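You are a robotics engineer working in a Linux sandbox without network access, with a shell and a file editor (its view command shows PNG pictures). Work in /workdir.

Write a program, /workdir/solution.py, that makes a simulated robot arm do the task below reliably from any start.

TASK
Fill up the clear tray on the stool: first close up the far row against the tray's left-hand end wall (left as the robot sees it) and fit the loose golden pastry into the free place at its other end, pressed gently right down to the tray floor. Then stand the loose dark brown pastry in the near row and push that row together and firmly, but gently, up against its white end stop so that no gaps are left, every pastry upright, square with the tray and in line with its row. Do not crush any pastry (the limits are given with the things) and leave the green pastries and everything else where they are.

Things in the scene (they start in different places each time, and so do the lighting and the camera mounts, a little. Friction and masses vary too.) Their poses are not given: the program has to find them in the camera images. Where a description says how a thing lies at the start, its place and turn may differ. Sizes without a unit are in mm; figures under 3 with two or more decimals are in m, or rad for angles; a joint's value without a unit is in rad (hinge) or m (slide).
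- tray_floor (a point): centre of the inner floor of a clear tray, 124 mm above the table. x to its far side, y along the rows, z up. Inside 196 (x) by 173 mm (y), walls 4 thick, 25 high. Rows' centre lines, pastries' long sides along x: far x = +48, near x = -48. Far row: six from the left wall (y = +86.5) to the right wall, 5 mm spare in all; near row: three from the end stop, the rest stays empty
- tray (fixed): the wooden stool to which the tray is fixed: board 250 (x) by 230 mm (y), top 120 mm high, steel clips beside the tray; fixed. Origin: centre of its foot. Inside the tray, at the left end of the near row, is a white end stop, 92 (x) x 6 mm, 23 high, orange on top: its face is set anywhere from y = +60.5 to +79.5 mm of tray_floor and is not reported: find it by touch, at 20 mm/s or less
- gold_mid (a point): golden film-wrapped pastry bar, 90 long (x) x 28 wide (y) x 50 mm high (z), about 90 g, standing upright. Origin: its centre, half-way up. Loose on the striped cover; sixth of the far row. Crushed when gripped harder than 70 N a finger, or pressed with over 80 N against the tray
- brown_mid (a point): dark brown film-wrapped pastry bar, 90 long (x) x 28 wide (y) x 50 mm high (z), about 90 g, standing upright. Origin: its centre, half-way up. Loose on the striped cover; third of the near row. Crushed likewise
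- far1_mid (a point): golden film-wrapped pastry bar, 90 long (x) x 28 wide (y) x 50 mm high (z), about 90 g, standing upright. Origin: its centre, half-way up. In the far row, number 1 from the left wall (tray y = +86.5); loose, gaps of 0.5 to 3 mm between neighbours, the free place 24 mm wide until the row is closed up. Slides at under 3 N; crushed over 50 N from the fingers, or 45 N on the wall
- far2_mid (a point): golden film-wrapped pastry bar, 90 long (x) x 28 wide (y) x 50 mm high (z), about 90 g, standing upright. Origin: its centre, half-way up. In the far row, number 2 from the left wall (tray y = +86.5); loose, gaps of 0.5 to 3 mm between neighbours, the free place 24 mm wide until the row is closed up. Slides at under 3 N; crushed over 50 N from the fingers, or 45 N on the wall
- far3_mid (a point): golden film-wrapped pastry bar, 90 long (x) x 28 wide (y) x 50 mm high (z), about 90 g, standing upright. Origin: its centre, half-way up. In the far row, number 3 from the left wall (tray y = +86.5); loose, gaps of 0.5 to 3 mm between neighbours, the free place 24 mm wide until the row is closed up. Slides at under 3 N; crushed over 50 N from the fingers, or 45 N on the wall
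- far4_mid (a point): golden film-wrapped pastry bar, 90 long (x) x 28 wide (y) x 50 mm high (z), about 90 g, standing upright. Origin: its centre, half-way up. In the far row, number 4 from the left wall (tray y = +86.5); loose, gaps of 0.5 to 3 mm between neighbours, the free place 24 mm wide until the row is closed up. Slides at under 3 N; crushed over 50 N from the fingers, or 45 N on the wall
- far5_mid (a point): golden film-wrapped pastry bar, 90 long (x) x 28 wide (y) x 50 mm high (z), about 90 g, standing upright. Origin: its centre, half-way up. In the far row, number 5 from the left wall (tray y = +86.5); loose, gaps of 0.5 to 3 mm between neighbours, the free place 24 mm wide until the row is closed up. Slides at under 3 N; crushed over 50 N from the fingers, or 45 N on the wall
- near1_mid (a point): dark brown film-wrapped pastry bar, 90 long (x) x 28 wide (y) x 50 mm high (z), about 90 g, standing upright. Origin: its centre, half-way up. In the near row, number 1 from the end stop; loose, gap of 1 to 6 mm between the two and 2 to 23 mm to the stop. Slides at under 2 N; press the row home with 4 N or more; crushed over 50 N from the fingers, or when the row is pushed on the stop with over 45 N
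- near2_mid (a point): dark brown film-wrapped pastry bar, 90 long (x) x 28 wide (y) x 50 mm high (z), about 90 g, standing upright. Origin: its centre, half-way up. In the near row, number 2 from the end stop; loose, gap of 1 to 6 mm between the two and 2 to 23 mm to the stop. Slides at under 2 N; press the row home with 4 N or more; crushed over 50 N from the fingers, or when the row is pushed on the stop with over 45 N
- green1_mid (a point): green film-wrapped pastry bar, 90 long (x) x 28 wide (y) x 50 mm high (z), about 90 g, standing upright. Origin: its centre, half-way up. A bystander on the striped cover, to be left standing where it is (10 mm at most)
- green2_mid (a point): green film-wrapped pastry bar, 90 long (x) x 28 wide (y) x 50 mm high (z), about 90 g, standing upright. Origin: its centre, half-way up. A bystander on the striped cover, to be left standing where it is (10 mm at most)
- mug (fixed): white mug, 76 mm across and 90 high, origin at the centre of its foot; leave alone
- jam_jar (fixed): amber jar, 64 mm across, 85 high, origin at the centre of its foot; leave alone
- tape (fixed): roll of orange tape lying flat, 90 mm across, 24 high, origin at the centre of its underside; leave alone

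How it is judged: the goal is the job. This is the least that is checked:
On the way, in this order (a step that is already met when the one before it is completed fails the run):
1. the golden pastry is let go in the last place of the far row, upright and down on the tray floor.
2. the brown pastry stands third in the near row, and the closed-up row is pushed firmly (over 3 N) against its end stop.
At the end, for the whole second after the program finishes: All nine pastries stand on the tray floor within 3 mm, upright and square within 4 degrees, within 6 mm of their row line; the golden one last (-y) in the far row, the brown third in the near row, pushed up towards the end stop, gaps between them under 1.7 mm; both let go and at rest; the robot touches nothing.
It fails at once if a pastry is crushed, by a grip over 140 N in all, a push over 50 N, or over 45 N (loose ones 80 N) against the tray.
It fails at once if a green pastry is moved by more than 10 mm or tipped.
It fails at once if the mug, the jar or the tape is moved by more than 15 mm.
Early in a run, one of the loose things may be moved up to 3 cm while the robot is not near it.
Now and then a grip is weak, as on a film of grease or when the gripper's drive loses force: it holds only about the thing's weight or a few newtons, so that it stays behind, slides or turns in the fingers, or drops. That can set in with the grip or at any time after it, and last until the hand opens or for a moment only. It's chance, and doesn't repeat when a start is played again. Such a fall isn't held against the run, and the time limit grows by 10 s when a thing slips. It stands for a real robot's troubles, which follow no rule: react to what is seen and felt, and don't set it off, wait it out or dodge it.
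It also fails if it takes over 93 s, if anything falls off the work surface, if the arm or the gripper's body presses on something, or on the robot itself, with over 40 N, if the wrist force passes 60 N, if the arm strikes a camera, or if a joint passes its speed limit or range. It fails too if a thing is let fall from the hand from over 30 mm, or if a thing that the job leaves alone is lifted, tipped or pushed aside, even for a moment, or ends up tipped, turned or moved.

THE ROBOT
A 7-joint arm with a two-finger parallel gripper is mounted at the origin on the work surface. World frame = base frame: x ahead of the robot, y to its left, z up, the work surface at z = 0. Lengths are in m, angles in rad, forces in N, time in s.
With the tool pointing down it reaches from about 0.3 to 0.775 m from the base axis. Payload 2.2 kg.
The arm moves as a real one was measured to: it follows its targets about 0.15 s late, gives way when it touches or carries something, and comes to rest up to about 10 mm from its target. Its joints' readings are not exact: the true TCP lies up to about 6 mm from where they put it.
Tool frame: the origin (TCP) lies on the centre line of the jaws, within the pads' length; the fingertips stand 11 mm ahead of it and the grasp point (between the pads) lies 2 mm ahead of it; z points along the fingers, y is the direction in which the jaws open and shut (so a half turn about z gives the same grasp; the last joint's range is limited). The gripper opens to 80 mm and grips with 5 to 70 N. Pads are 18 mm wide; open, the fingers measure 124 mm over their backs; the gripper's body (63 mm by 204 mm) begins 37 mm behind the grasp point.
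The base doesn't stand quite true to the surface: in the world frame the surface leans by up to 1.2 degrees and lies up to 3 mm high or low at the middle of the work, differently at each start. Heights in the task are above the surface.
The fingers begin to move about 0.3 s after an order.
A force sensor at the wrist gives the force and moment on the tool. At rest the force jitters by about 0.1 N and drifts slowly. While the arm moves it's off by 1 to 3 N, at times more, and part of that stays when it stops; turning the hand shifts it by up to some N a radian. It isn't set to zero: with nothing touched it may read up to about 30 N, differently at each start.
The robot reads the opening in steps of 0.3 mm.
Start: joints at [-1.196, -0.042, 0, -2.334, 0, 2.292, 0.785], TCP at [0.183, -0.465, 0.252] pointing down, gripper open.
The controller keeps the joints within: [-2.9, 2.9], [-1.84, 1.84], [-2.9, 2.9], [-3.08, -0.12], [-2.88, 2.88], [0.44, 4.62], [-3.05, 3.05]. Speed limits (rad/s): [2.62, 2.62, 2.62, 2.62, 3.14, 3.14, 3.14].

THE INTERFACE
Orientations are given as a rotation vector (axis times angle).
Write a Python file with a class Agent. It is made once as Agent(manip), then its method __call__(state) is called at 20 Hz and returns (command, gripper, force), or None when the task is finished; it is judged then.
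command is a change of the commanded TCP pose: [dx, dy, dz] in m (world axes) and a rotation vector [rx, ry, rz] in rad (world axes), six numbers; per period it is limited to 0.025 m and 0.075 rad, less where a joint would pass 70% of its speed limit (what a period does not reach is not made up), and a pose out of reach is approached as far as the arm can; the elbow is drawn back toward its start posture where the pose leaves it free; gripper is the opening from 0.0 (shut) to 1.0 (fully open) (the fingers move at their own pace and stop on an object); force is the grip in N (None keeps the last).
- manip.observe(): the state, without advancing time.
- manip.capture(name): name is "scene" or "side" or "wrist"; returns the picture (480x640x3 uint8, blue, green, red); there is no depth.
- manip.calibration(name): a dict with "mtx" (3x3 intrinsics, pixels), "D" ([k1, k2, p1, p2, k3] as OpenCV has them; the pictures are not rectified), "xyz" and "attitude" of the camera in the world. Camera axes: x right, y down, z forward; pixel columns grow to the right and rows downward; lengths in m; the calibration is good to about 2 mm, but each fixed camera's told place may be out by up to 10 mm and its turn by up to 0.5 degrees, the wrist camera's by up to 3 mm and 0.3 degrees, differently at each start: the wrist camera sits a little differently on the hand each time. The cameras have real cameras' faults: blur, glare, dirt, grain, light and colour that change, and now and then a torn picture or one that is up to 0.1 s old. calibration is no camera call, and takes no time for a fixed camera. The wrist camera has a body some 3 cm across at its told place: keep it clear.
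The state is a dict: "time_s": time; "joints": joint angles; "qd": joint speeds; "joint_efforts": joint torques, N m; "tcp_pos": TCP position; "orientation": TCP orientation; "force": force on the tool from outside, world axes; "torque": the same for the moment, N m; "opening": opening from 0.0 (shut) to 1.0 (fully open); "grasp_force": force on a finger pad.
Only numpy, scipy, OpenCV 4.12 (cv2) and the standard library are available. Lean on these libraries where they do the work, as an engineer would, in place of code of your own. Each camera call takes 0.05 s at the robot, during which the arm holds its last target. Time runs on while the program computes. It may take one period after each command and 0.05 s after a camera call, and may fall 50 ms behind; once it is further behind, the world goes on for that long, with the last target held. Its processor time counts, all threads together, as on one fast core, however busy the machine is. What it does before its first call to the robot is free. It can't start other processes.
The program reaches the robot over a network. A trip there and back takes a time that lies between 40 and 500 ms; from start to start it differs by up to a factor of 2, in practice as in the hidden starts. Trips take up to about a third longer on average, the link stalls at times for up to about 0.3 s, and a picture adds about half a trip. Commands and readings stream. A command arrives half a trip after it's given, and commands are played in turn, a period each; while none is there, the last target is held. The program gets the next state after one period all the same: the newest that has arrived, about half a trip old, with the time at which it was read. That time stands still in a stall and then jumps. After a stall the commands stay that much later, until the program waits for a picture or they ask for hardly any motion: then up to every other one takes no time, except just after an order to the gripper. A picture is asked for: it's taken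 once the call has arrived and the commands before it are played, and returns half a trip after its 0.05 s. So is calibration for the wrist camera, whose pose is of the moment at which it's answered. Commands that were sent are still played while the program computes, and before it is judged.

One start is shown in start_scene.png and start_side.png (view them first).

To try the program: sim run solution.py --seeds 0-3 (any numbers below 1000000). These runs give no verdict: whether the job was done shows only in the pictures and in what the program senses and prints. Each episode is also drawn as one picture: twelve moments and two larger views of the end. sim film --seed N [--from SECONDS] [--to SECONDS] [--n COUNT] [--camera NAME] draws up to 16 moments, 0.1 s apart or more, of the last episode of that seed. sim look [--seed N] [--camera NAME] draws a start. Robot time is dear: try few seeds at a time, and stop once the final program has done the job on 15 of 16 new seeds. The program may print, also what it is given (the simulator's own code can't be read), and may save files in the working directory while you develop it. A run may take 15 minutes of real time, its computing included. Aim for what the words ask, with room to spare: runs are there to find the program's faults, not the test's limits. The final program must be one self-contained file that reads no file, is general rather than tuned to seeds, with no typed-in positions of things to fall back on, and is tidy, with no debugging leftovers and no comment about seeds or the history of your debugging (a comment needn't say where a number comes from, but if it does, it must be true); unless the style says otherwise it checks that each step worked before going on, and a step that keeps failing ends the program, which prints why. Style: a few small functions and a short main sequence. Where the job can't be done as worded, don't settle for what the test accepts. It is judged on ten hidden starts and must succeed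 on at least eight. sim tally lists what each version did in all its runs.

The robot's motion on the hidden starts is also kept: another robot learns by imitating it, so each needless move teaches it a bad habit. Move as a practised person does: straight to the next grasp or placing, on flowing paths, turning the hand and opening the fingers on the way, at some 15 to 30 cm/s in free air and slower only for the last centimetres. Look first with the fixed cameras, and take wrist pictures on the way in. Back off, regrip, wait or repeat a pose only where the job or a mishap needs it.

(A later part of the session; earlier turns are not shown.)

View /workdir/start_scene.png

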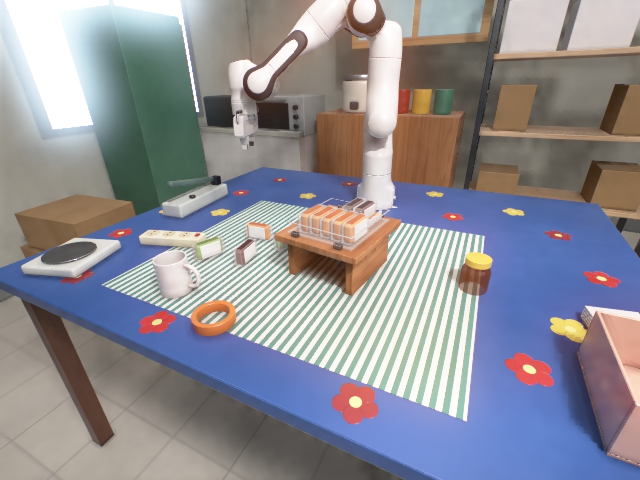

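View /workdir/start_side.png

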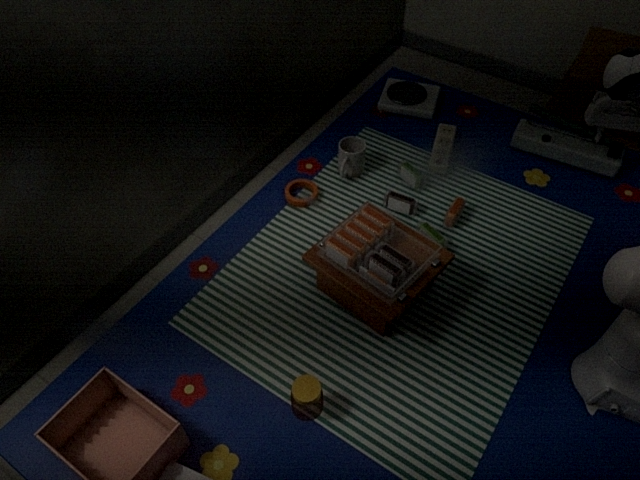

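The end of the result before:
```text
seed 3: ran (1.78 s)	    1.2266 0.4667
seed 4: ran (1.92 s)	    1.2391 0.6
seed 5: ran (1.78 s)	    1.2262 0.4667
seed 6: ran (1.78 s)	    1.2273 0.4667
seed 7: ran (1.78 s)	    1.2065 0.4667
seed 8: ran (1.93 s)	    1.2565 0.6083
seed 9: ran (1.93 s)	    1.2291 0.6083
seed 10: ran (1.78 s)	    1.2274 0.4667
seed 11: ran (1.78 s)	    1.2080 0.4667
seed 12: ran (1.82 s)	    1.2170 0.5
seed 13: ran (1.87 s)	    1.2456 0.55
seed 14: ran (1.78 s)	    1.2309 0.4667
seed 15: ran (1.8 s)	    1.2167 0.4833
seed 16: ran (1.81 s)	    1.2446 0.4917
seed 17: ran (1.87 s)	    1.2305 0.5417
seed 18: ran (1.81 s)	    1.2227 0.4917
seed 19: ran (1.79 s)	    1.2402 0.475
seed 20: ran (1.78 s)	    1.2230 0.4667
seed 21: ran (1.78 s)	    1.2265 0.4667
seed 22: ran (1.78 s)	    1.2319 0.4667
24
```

```bash
cd /workdir; cat > vis.py <<'E'
import pickle,glob,cv2,numpy as np
from scipy.spatial.transform import Rotation as Ro
np.set_printoptions(precision=2,suppress=True,linewidth=170)
order='1.2179 1.2298 1.2340 1.2266 1.2391 1.2262 1.2273 1.2065 1.2565 1.2291 1.2274 1.2080 1.2170 1.2456 1.2309 1.2167 1.2446 1.2305 1.2227 1.2402 1.2230 1.2265 1.2319'.split()
S=[pickle.load(open(glob.glob('data/p[12]_%s.pkl'%o)[0],'rb'))[1] for o in order]
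def proj(c,P):
    Q=Ro.from_rotvec(c['attitude']).inv().apply(P.reshape(-1,3)-c['xyz'])
    return cv2.projectPoints(Q,np.zeros(3),np.zeros(3),c['mtx'],c['D'])[0].reshape(P.shape[:-1]+(2,)).astype(np.float32)
def ortho(im,c,x0,x1,y0,y1,z,r):
    X,Y=np.meshgrid(np.arange(x1,x0,-r),np.arange(y1,y0,-r),indexing='ij')
    return cv2.remap(im,proj(c,np.dstack([X,Y,X*0+z])),None,cv2.INTER_LINEAR)
def grid(l,n):
    l=l+[l[0]*0]*(-len(l)%n)
    return np.vstack([np.hstack(l[i:i+n]) for i in range(0,len(l),n)])
E
cat > a3.py <<'E'
from vis import *
for j,nm in ((0,'a'),(1,'b')):
  l=[]
  for k,s in enumerate(S):
    o=ortho(s[j][1],s[j][2],.25,.9,-.5,.45,.05,.002); o=cv2.convertScaleAbs(o,alpha=130/o.mean())
    cv2.putText(o,str(k),(5,20),0,.7,(0,255,255),2); l.append(o)
  cv2.imwrite(f'pics/{nm}.png',grid(l,4))
o=ortho(S[0][4][1],S[0][4][2],.45,.55,-.26,-.18,.05,.0002)
cv2.imwrite('pics/c.png',grid([cv2.convertScaleAbs(s[3][1][350:],alpha=1.3) for s in S],3))
E
python3 a3.py
```

View /workdir/pics/a.png

View /workdir/pics/b.png

View /workdir/pics/c.png

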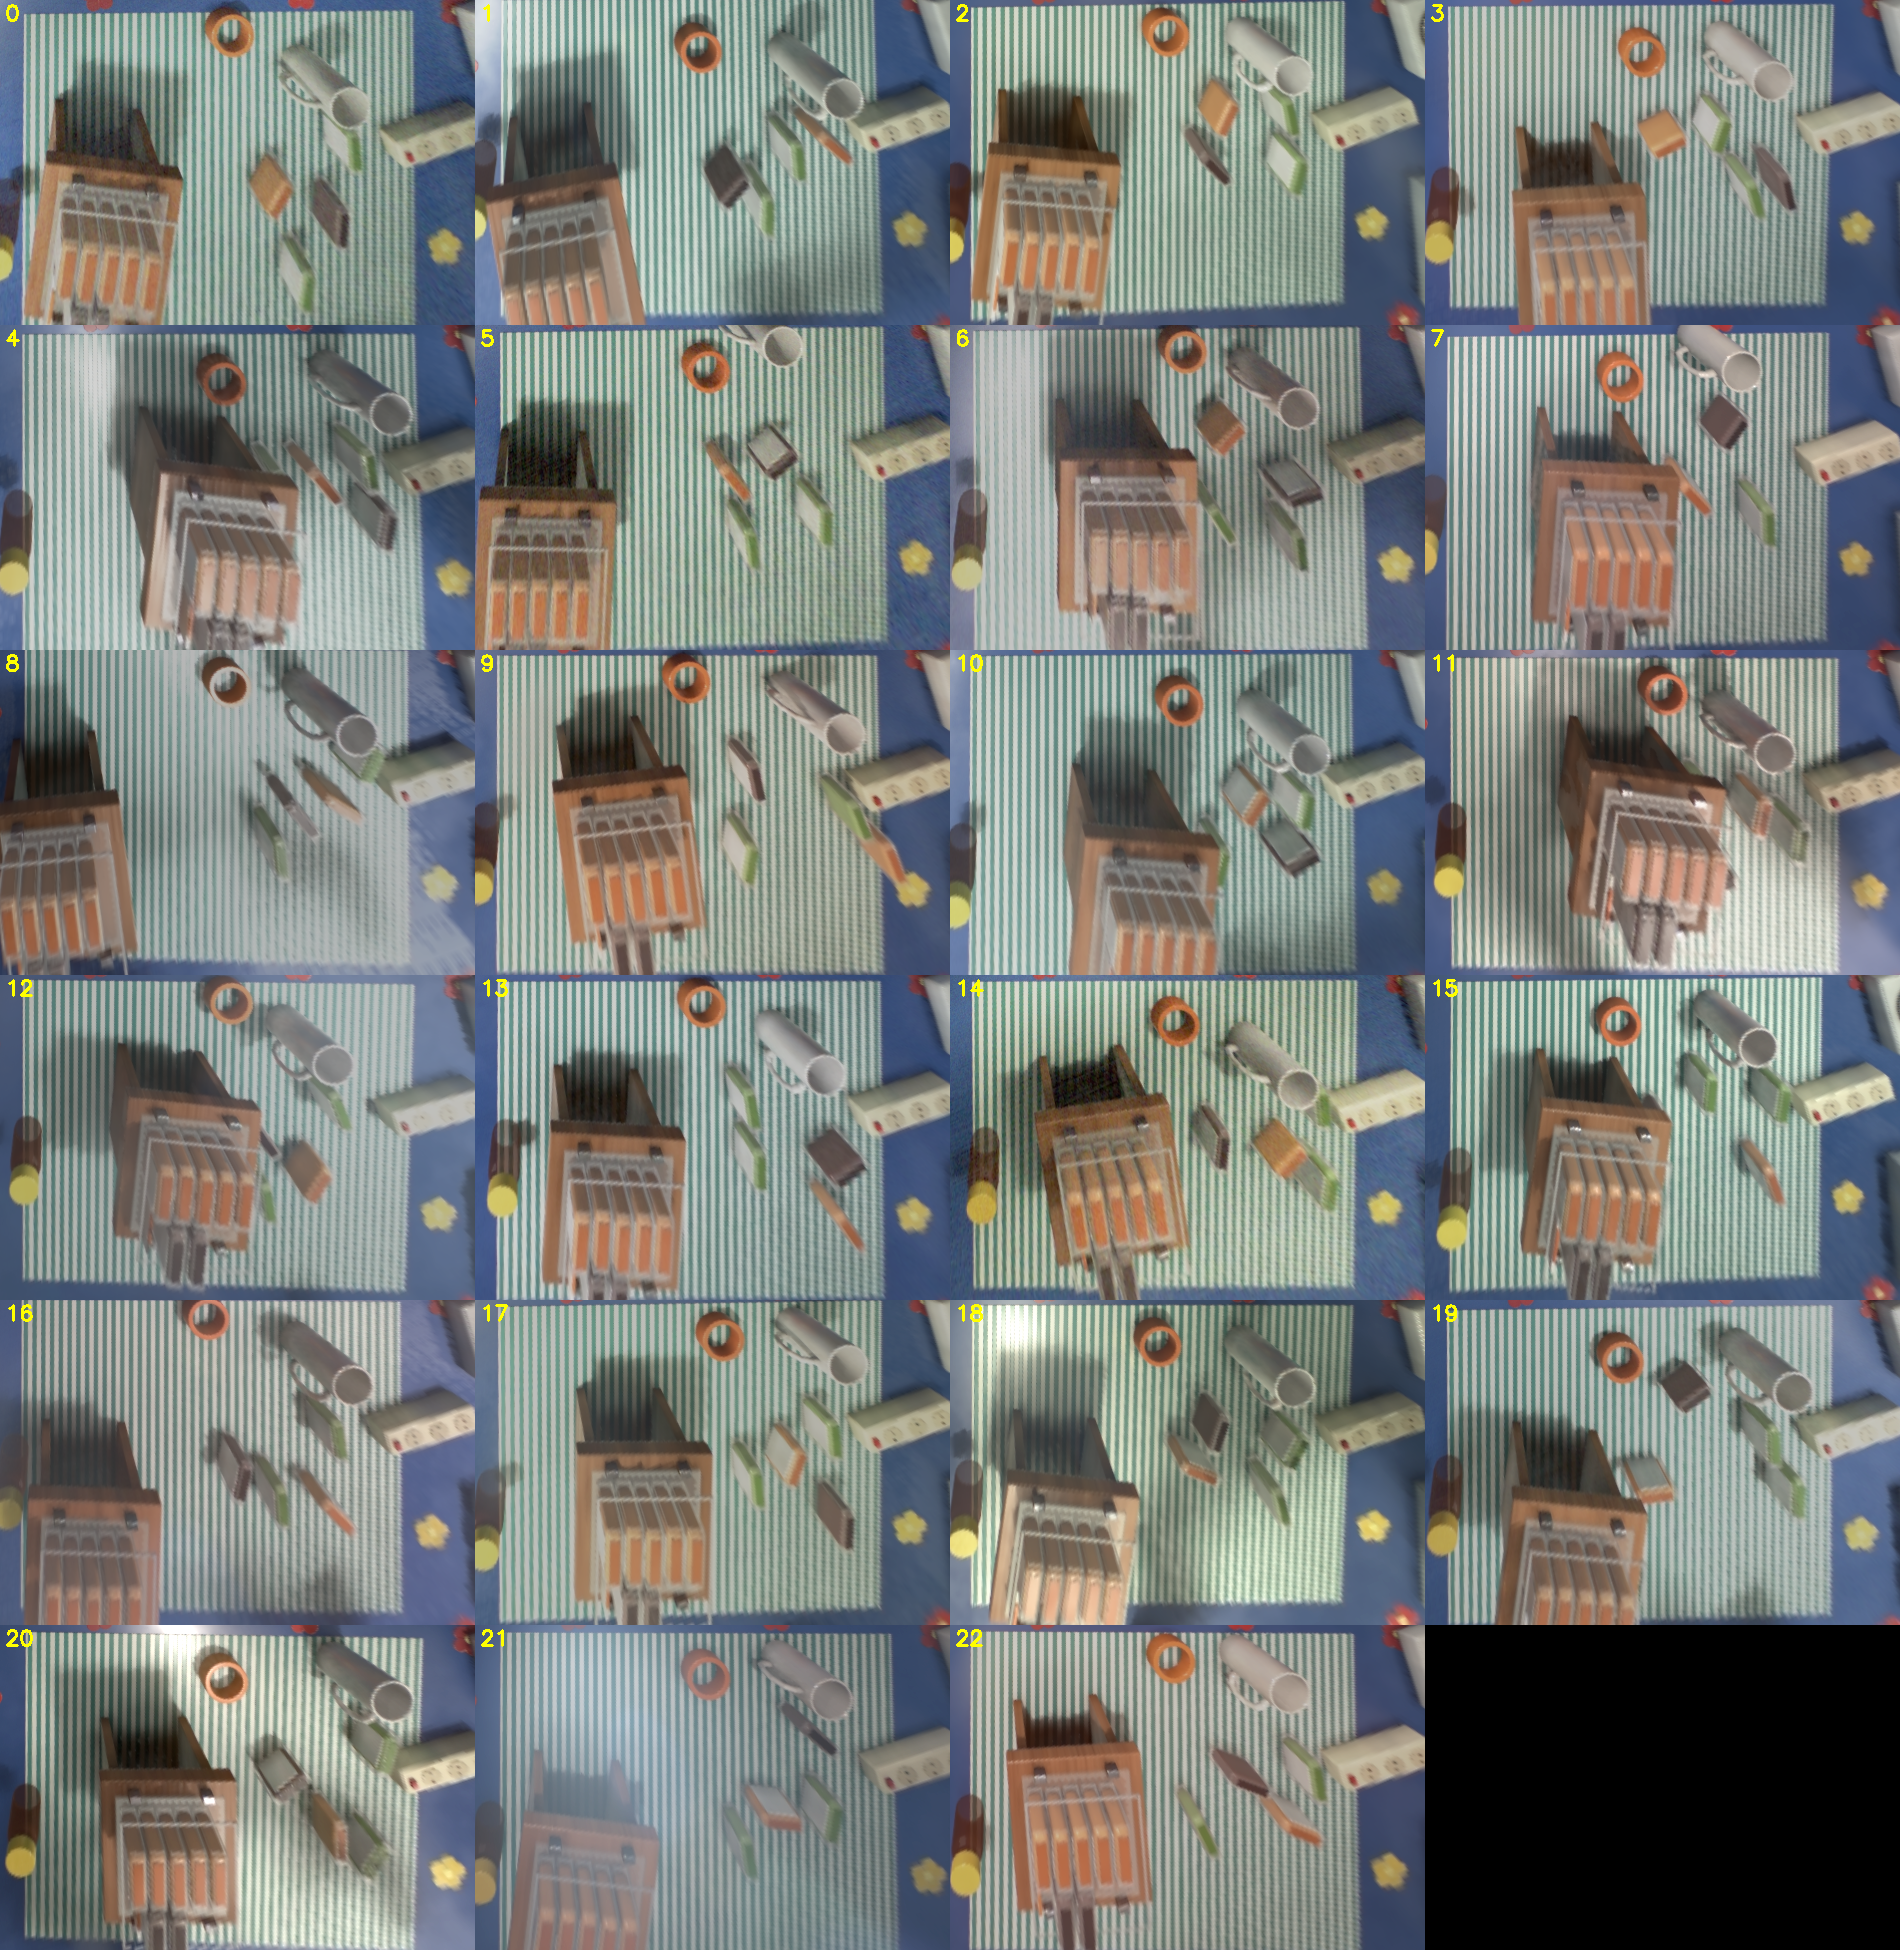

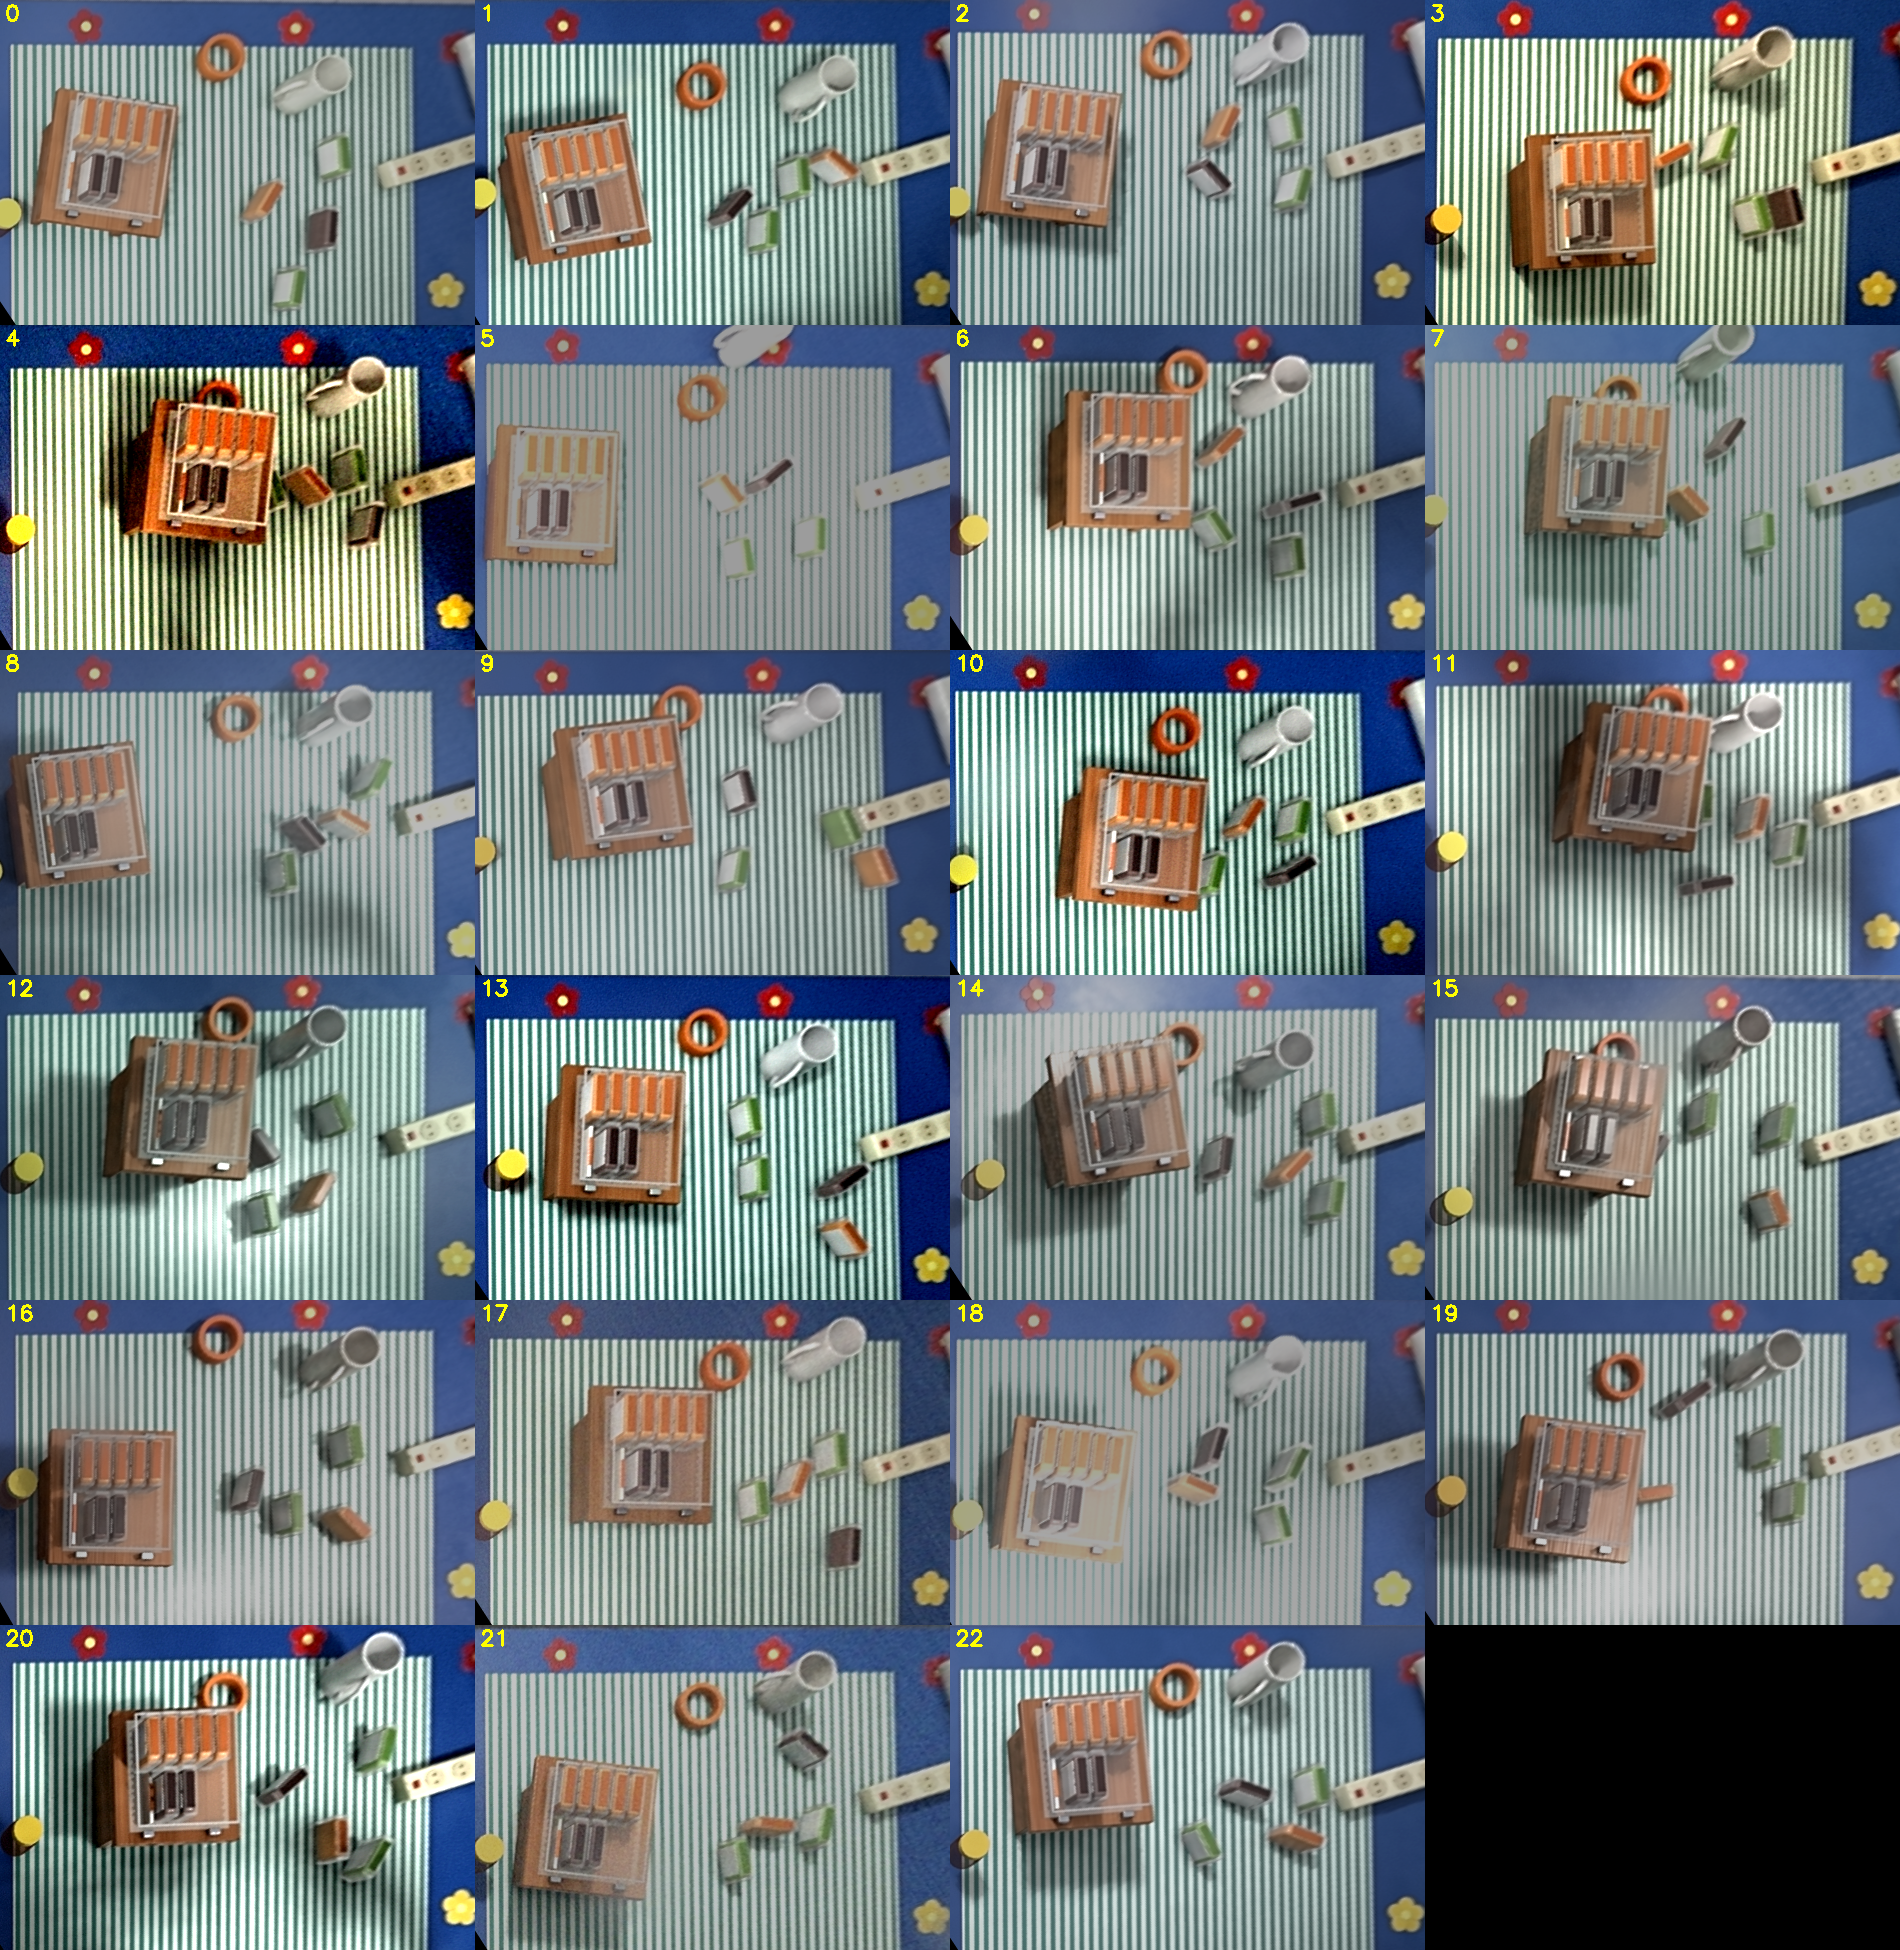

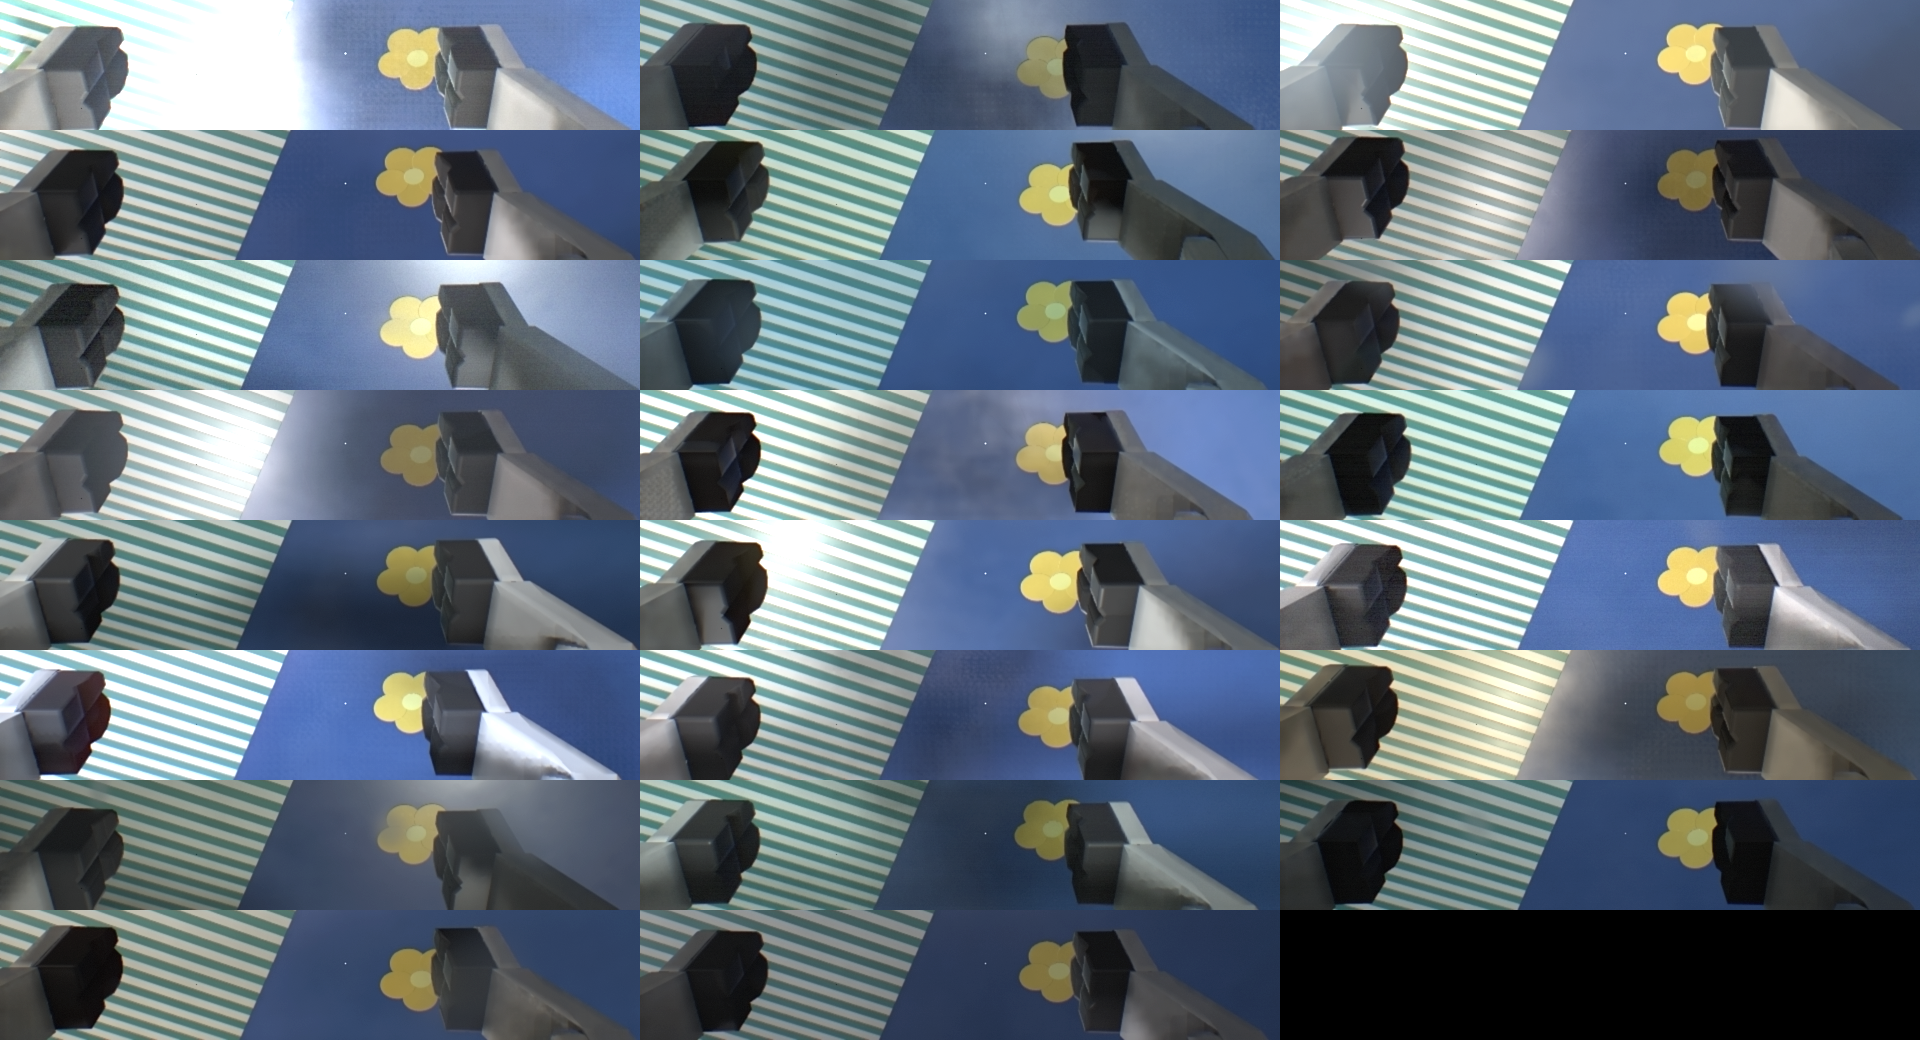

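```bash
cd /workdir; cat > a4.py <<'E'
from vis import *
import time
def chroma(im,c,z,r):
    x=cv2.GaussianBlur(im,(0,0),.8).astype(np.float32)
    o=ortho(x,c,.25,.9,-.55,.45,z,r)
    g=np.median(o[...,1])
    L=np.log(o+.1*g+1)
    L-=np.median(cv2.GaussianBlur(L,(0,0),.008/r).reshape(-1,3),0)
    return L
l=[];l2=[]
for k,s in enumerate(S):
    w=[]
    for j in (0,1):
        L=chroma(s[j][1],s[j][2],.12,.004); r=cv2.GaussianBlur(L[...,2]-L[...,1],(0,0),1.2)
        w.append(np.clip(r/np.percentile(r,96)*2,0,1))
    l.append(np.dstack([np.minimum(*w),w[0],w[1]])*255)
    o=[]
    for j in (0,1):
      L=chroma(s[j][1],s[j][2],.045,.002)[:,200:]
      L=cv2.GaussianBlur(L,(0,0),2.5); L-=cv2.GaussianBlur(L,(0,0),25)
      o.append(np.dstack([L[...,0]-L[...,1],L[...,1]/2,L[...,2]-L[...,1]])*350+100)
    l2.append(np.hstack(o))
cv2.imwrite('pics/a.png',grid(l,6)); cv2.imwrite('pics/b.png',grid(l2,4)[:,:,2])
E
python3 a4.py
```

View /workdir/pics/a.png

View /workdir/pics/b.png

```text
[ WARN:0@3.498] global loadsave.cpp:1063 imwrite_ Unsupported depth image for selected encoder is fallbacked to CV_8U.
```

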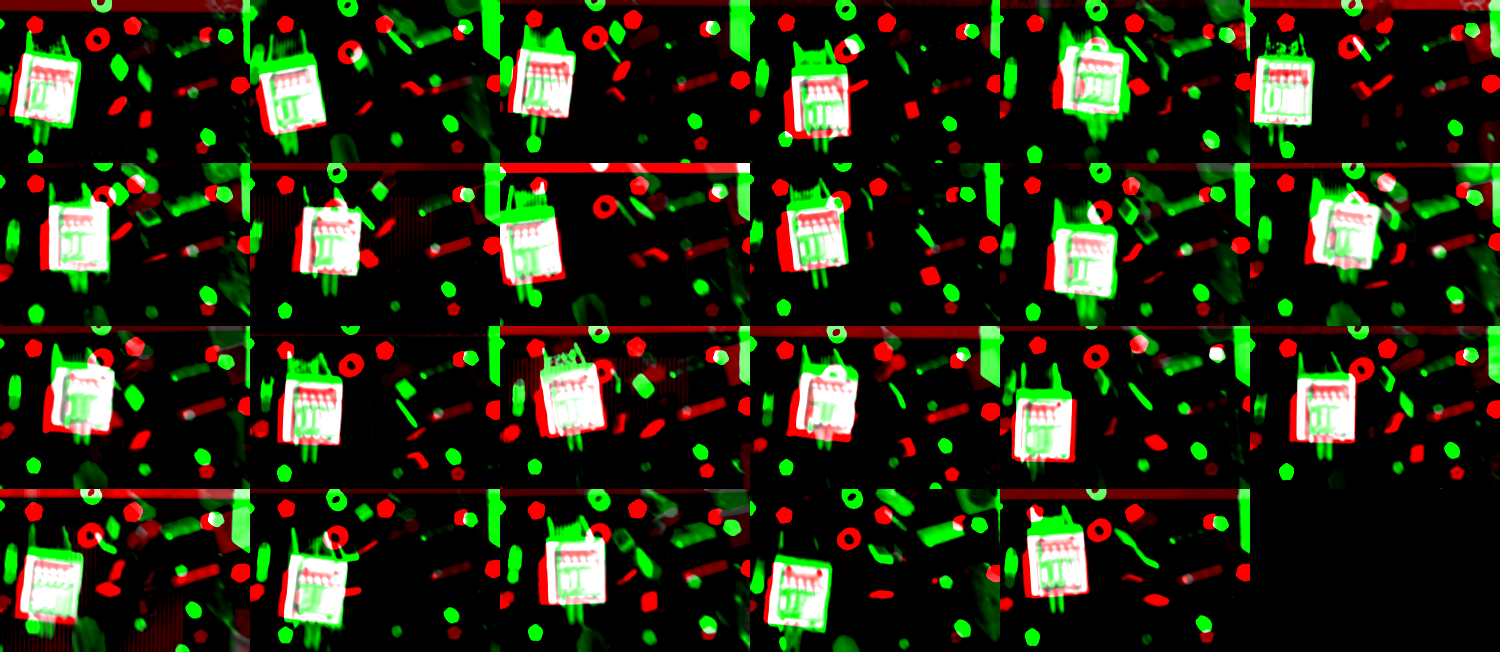

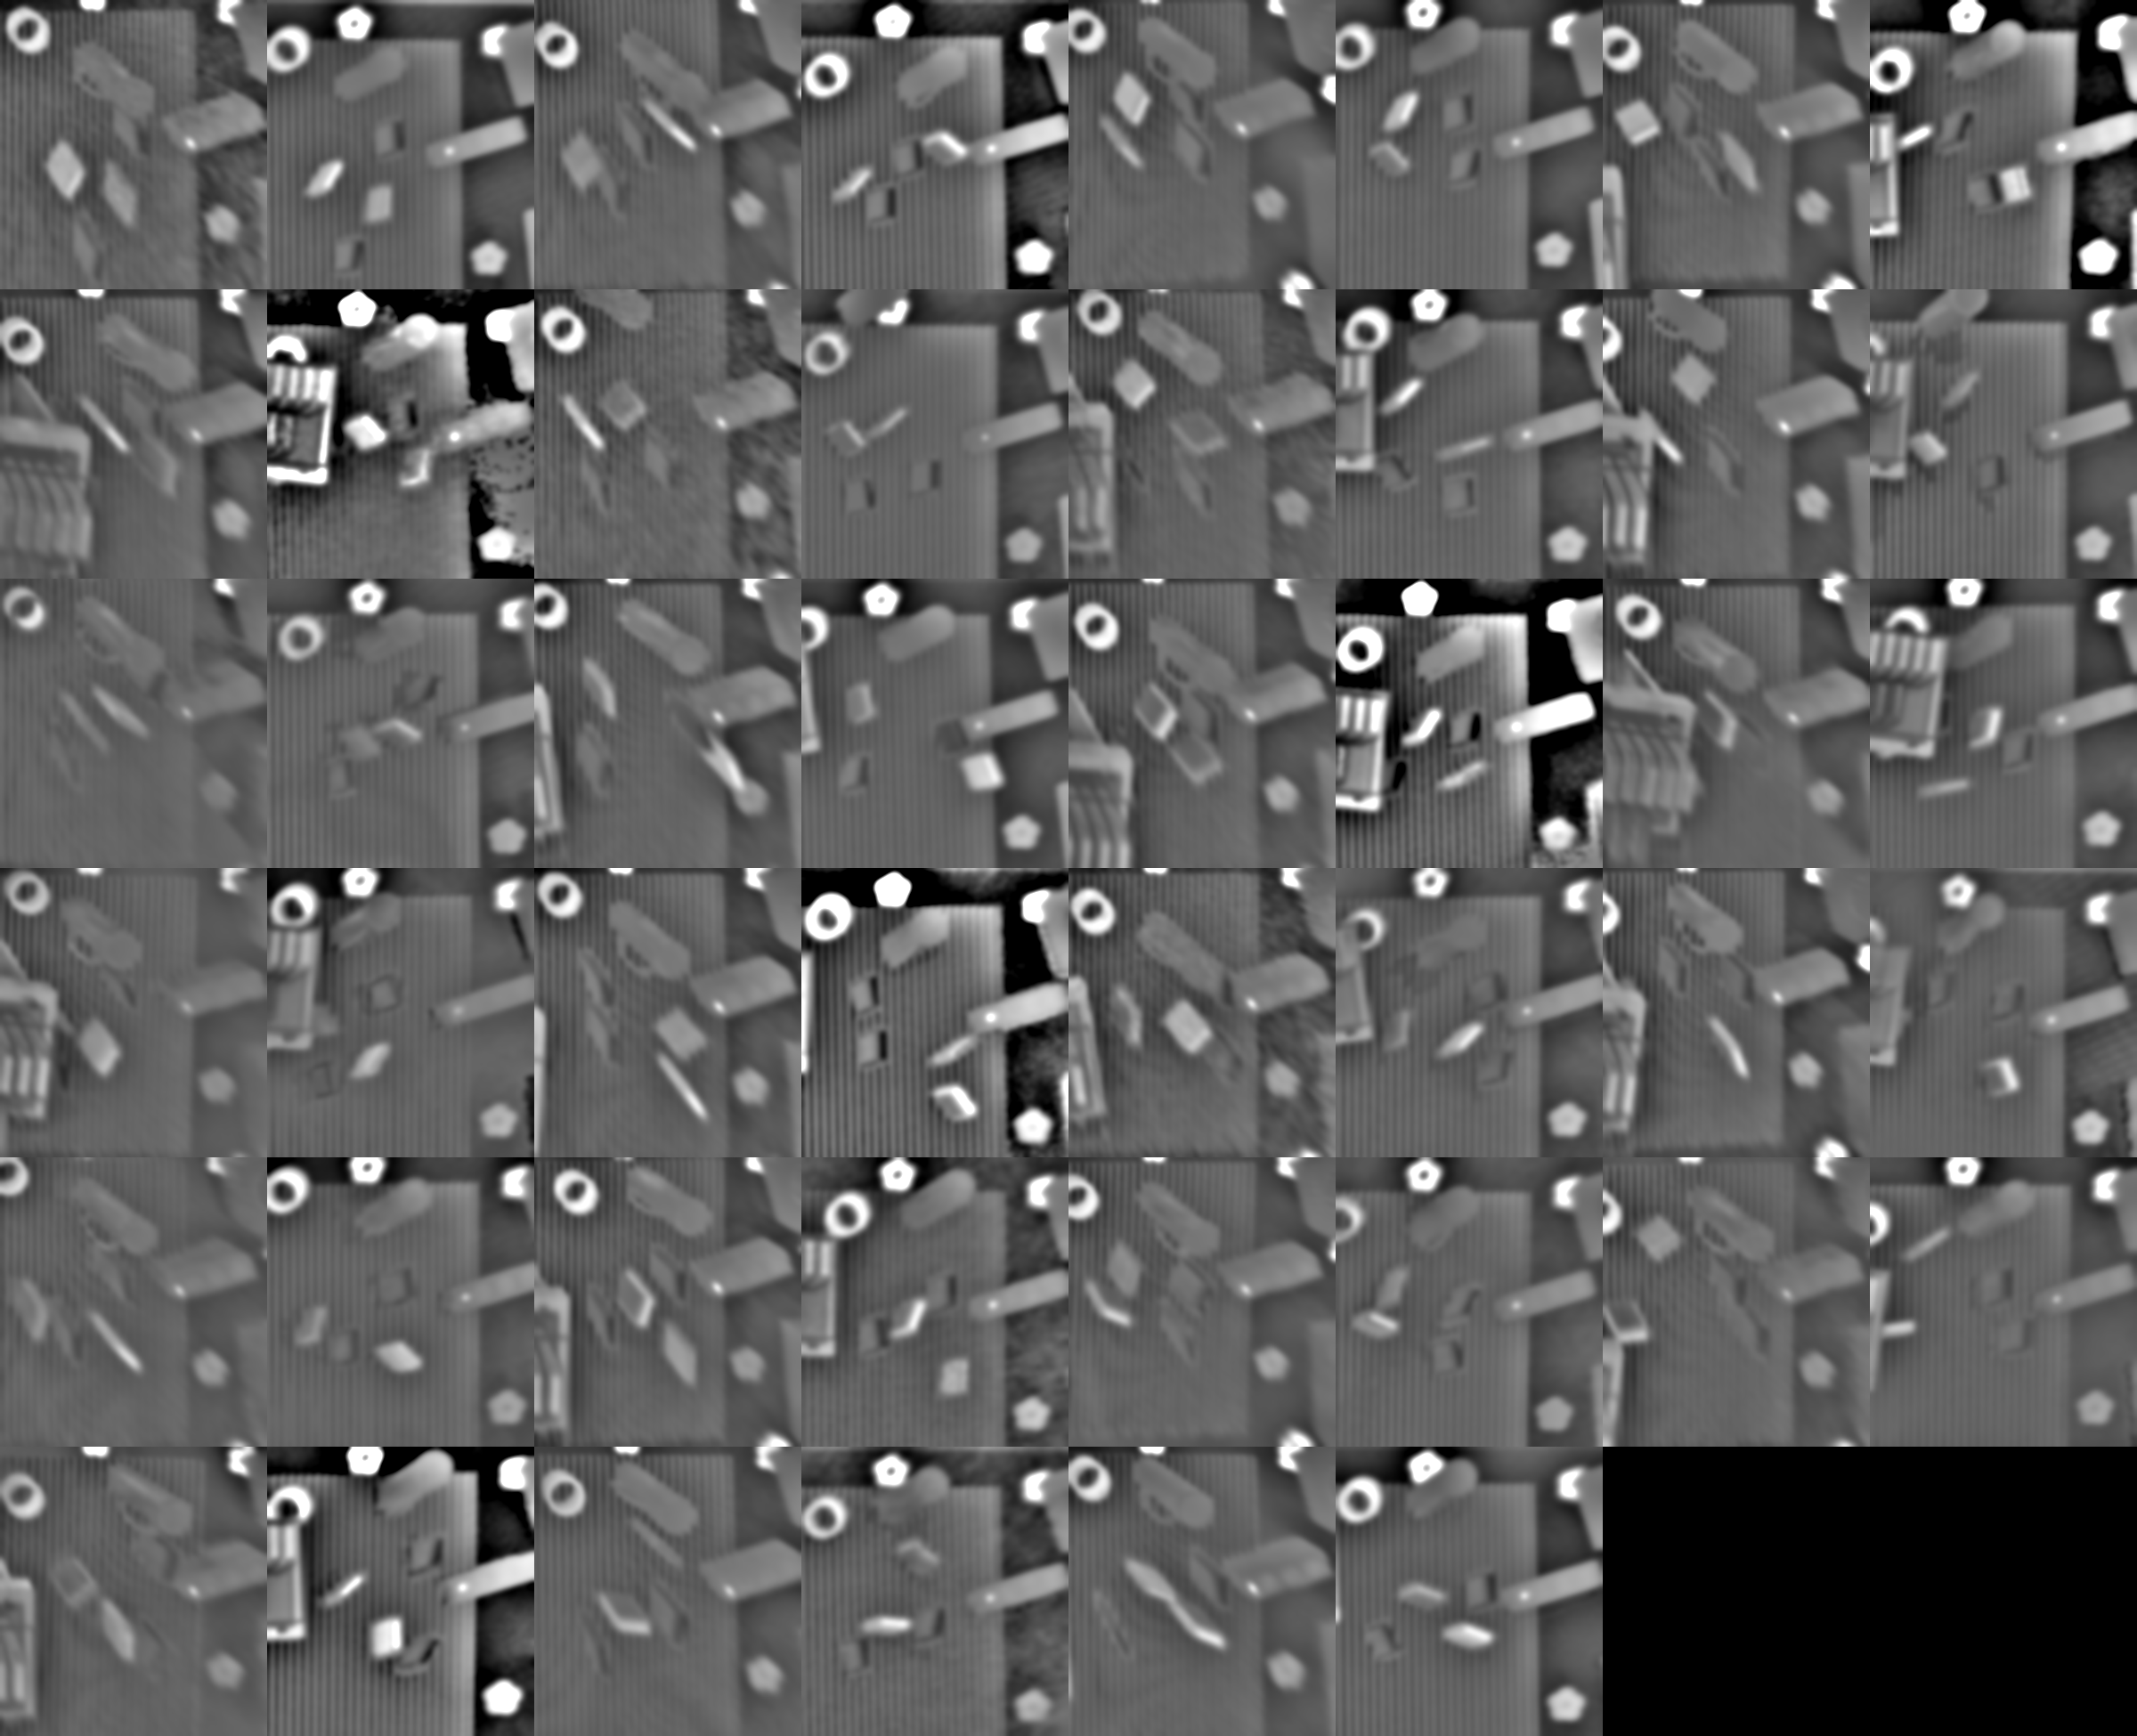

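```bash
cd /workdir; cat > core.py <<'E'
import cv2
import numpy as np
from scipy.spatial.transform import Rotation
cv2.setNumThreads(1)
PERIOD=.05; MM=1e-3
BOARD=np.array([.25,.23]); FLOOR=.124
FLIP=Rotation.from_euler('x',np.pi)
def pose(x=0,y=0,z=0,roll=0,pitch=0,yaw=0): return np.array([x,y,z,roll,pitch,yaw],float)
def turn(p): return Rotation.from_euler('xyz',p[3:])
def to_world(p,pts): return pts@turn(p).as_matrix().T+p[:3]
def to_local(p,pts): return (pts-p[:3])@turn(p).as_matrix()
def compose(a,b): return np.r_[to_world(a,b[:3]),(turn(a)*turn(b)).as_euler('xyz')]
def wrap(a,period=2*np.pi): return (a+period/2)%period-period/2
class View:
    def __init__(s,image,cal):
        s.image=image; s.K=cal['mtx']; s.D=cal['D']; s.xyz=cal['xyz']; s.R=Rotation.from_rotvec(cal['attitude']).as_matrix()
    def project(s,pts):
        q=(pts-s.xyz)@s.R
        xy=q[...,:2]/np.maximum(q[...,2:],1e-3)
        r2=np.minimum((xy**2).sum(-1,keepdims=True),1.5)
        k1,k2,p1,p2,k3=s.D
        xy=xy*(1+r2*(k1+r2*(k2+r2*k3))+2*(xy@[[p2],[p1]]))+r2*[p2,p1]
        return xy*s.K.diagonal()[:2]+s.K[:2,2]
    def sample(s,pts):
        return cv2.remap(cv2.GaussianBlur(s.image.astype(np.float32),(0,0),.8),s.project(pts).astype(np.float32),None,cv2.INTER_LINEAR)
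def plane(centre,half,step):
    x,y=(np.arange(-h,h+step/2,step) for h in half)
    return np.dstack([*np.meshgrid(x,y,indexing='ij'),np.zeros((len(x),len(y)))])+centre
def rect_kernel(size,margin,yaw,step):
    r=np.ceil((np.hypot(*size)/2+margin)/step)*step
    d=(np.abs(to_local(pose(yaw=yaw),plane(0,(r,r),step))[...,:2])-size/2).max(-1)
    inner=np.clip(.5-d/step,0,1); ring=np.clip(.5-(d-margin)/step,0,1)-inner
    return inner/inner.sum()-ring/ring.sum()
def find_stool(views):
    step=.005; pts=plane([.55,0,.12],(.4,.6),step); warm=[]
    for v in views:
        c=v.sample(pts); L=np.log(c+.1*np.median(c)+1); r=cv2.GaussianBlur(L[...,2]-L[...,1],(0,0),1)
        r-=np.median(r[40:-40,50:-50]); warm.append(np.clip(2*r/np.percentile(r[40:-40,50:-50],94),0,1))
    w=np.minimum(*warm); yaws=np.radians(np.arange(-30,31,3))
    sc=np.array([cv2.filter2D(w,-1,rect_kernel(BOARD,.025,a,step)) for a in yaws])
    k,i,j=np.unravel_index(sc.argmax(),sc.shape)
    return pose(*pts[i,j,:2],FLOOR,yaw=yaws[k]),sc.max()
class Arm:
    LAG=.22
    def __init__(s,m):
        s.m=m; s.state=m.observe(); s.ref=np.zeros(6); s.ref=s.pose(); s.sent=s.ref.copy(); s.trim=np.zeros(6); s.opening=.08; s.grip=20; s.hist=[np.r_[-1,s.ref]]; s.log=[]
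    def pose(s):
        p=np.r_[s.state['tcp_pos'],(Rotation.from_rotvec(s.state['orientation'])*FLIP).as_euler('xyz')]
        p[5]=s.ref[5]+wrap(p[5]-s.ref[5]); return p
    def step(s,ref,learn=1):
        t=s.state['time_s']; s.ref=ref.copy(); s.hist=s.hist[-30:]+[np.r_[t,ref]]
        h=np.array(s.hist); past=np.array([np.interp(t-s.LAG+np.array([-.1,0,.1]),h[:,0],c) for c in h.T[1:]]).T
        v=np.abs(past[2]-past[0])/.2/([.04]*3+[.15]*3)
        s.trim+=learn*.1*(past[1]-s.pose())/(1+v**2)/(1+(v@v)/25)
        tgt=ref+s.trim; c=np.r_[tgt[:3]-s.sent[:3],(turn(tgt)*turn(s.sent).inv()).as_rotvec()]; s.sent=tgt
        s.log.append((s.state,ref.copy(),s.trim.copy(),s.pose()))
        yield c,s.opening/.08,s.grip
    def path(s,way,speeds):
        way=np.array([s.ref,*way]); d=np.diff(way,axis=0)
        T=np.maximum(np.linalg.norm(d[:,:3],axis=1)/speeds,np.linalg.norm(d[:,3:],axis=1)/1.25)
        T=np.r_[0,np.cumsum(T)]; win=np.hanning(12)[1:-1]; n=len(win)
        t=np.arange(-n+2,T[-1]/PERIOD+n)*PERIOD
        return np.array([np.convolve(np.interp(t,T,c),win/win.sum(),'valid') for c in way.T]).T
    def move(s,*way,speeds=.27):
        for p in s.path(way,speeds): yield from s.step(p)
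    def wait(s,T):
        for _ in range(round(T/PERIOD)): yield from s.step(s.ref)
E
cat core.py > probe3.py; cat >> probe3.py <<'E'
import pickle
class Agent:
    def __init__(s,m): s.m=m; s.a=Arm(m); s.g=s.run(); s.sh=[]
    def __call__(s,st): s.a.state=st; return next(s.g,None)
    def shot(s,n):
        im=s.m.capture(n); st=s.m.observe(); c=s.m.calibration(n); s.sh.append((n,im,c,st)); return View(im,c)
    def run(s):
        a=s.a
        v=[s.shot('scene'),s.shot('side')]; s.shot('wrist'); tray,q=find_stool(v); print(tray,q)
        yield from a.move(pose(.5,-.33,.37,yaw=-1.45)); s.shot('wrist')
        a.opening=.05
        lk=compose(tray,pose(.02,-.04,.16,yaw=-np.pi/2)); lk[5]=max(lk[5],-1.7)
        yield from a.move(lk); yield from a.wait(.3); s.shot('wrist')
        yield from a.move(compose(tray,pose(.03,-.07,.11,yaw=0))); yield from a.wait(1); s.shot('wrist')
        pickle.dump((a.log,s.sh),open('data/p3_%.4f.pkl'%s.sh[0][2]['xyz'][0],'wb'))
E
python3 -c "
from vis import *; from core import *; import time
for k,s in enumerate(S):
    t=time.process_time(); p,q=find_stool([View(x[1],x[2]) for x in s[:2]]); print(k,p[:2],np.degrees(p[5]).round(),q,time.process_time()-t)
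"; sim run probe3.py --seeds 15,12,7,11,4,19,21,8 | grep -v drawn
```

```text
0 [0.55 0.27] -9.0 0.87872165 0.0587598319999999
1 [0.51 0.28] 12.0 0.88586456 0.05726275200000008
2 [0.57 0.28] -6.0 0.79962087 0.056637762000000036
3 [0.48 0.17] 3.0 0.81445307 0.055873332
4 [0.58 0.08] -6.0 0.6819648 0.05515710099999982
5 [0.53 0.32] -3.0 0.8828723 0.05459150099999999
6 [0.6  0.14] 0.0 0.73718095 0.05658087200000006
7 [0.59 0.13] -3.0 0.71495914 0.055920442000000126
8 [0.55 0.33] 9.0 0.8581349 0.054509841
9 [0.6  0.18] 6.0 0.8220451 0.05392699000000012
10 [0.5  0.12] -3.0 0.7741888 0.05351440000000007
11 [0.62 0.07] -6.0 0.5987374 0.05540965199999981
12 [0.61 0.12] -3.0 0.656315 0.056891601000000014
13 [0.56 0.2 ] -3.0 0.795722 0.05313559999999984
14 [0.6  0.16] 9.0 0.8010738 0.0541808399999999
15 [0.58 0.15] -6.0 0.7061035 0.05300872000000001
16 [0.49 0.28] -3.0 0.87057954 0.05272037000000007
17 [0.57 0.15] 0.0 0.77540153 0.053848670999999904
18 [0.5  0.25] -6.0 0.80949426 0.05397480099999985
19 [0.5  0.19] -6.0 0.78818476 0.05342937999999986
20 [0.57 0.15] 3.0 0.7794879 0.05311991000000038
21 [0.48 0.26] -6.0 0.8682123 0.05328823100000024
22 [0.6  0.22] 6.0 0.8662127 0.053543509999999905
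seed 15: ran (9.27 s, 0.07 s of it while the program computed)
  peaks (forces smoothed over 0.04 s; joint_speed as a share of its limit): {'wrist_N': 1.76, 'joint_speed': 0.41}
  printed:
    [ 0.58        0.145       0.124       0.          0.         -0.10471976] 0.7061035
seed 12: ran (9.22 s, 0.07 s of it while the program computed)
  peaks (forces smoothed over 0.04 s; joint_speed as a share of its limit): {'wrist_N': 1.77, 'joint_speed': 0.41}
  printed:
    [ 0.61        0.12        0.124       0.          0.         -0.05235988] 0.656315
seed 7: ran (9.17 s, 0.07 s of it while the program computed)
  peaks (forces smoothed over 0.04 s; joint_speed as a share of its limit): {'wrist_N': 1.75, 'joint_speed': 0.41}
  printed:
    [ 0.585       0.13        0.124       0.          0.         -0.05235988] 0.71495914
seed 11: ran (8.97 s, 0.07 s of it while the program computed)
  peaks (forces smoothed over 0.04 s; joint_speed as a share of its limit): {'wrist_N': 1.75, 'joint_speed': 0.41}
  printed:
    [ 0.615       0.07        0.124       0.          0.         -0.10471976] 0.5987374
seed 4: ran (9.22 s, 0.07 s of it while the program computed)
  peaks (forces smoothed over 0.04 s; joint_speed as a share of its limit): {'wrist_N': 1.73, 'joint_speed': 0.41}
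  printed:
    [ 0.575       0.08        0.124       0.          0.         -0.10471976] 0.6819648
seed 19: ran (9.37 s, 0.07 s of it while the program computed)
  peaks (forces smoothed over 0.04 s; joint_speed as a share of its limit): {'wrist_N': 1.75, 'joint_speed': 0.42}
  printed:
    [ 0.5         0.19        0.124       0.          0.         -0.10471976] 0.78818476
seed 21: ran (9.57 s, 0.07 s of it while the program computed)
  peaks (forces smoothed over 0.04 s; joint_speed as a share of its limit): {'wrist_N': 1.72, 'joint_speed': 0.42}
  printed:
    [ 0.475       0.255       0.124       0.          0.         -0.10471976] 0.8682123
seed 8: ran (10.17 s, 0.07 s of it while the program computed)
  peaks (forces smoothed over 0.04 s; joint_speed as a share of its limit): {'wrist_N': 1.74, 'joint_speed': 0.41}
  printed:
    [0.55       0.33       0.124      0.         0.         0.15707963] 0.8581349
8 run
```

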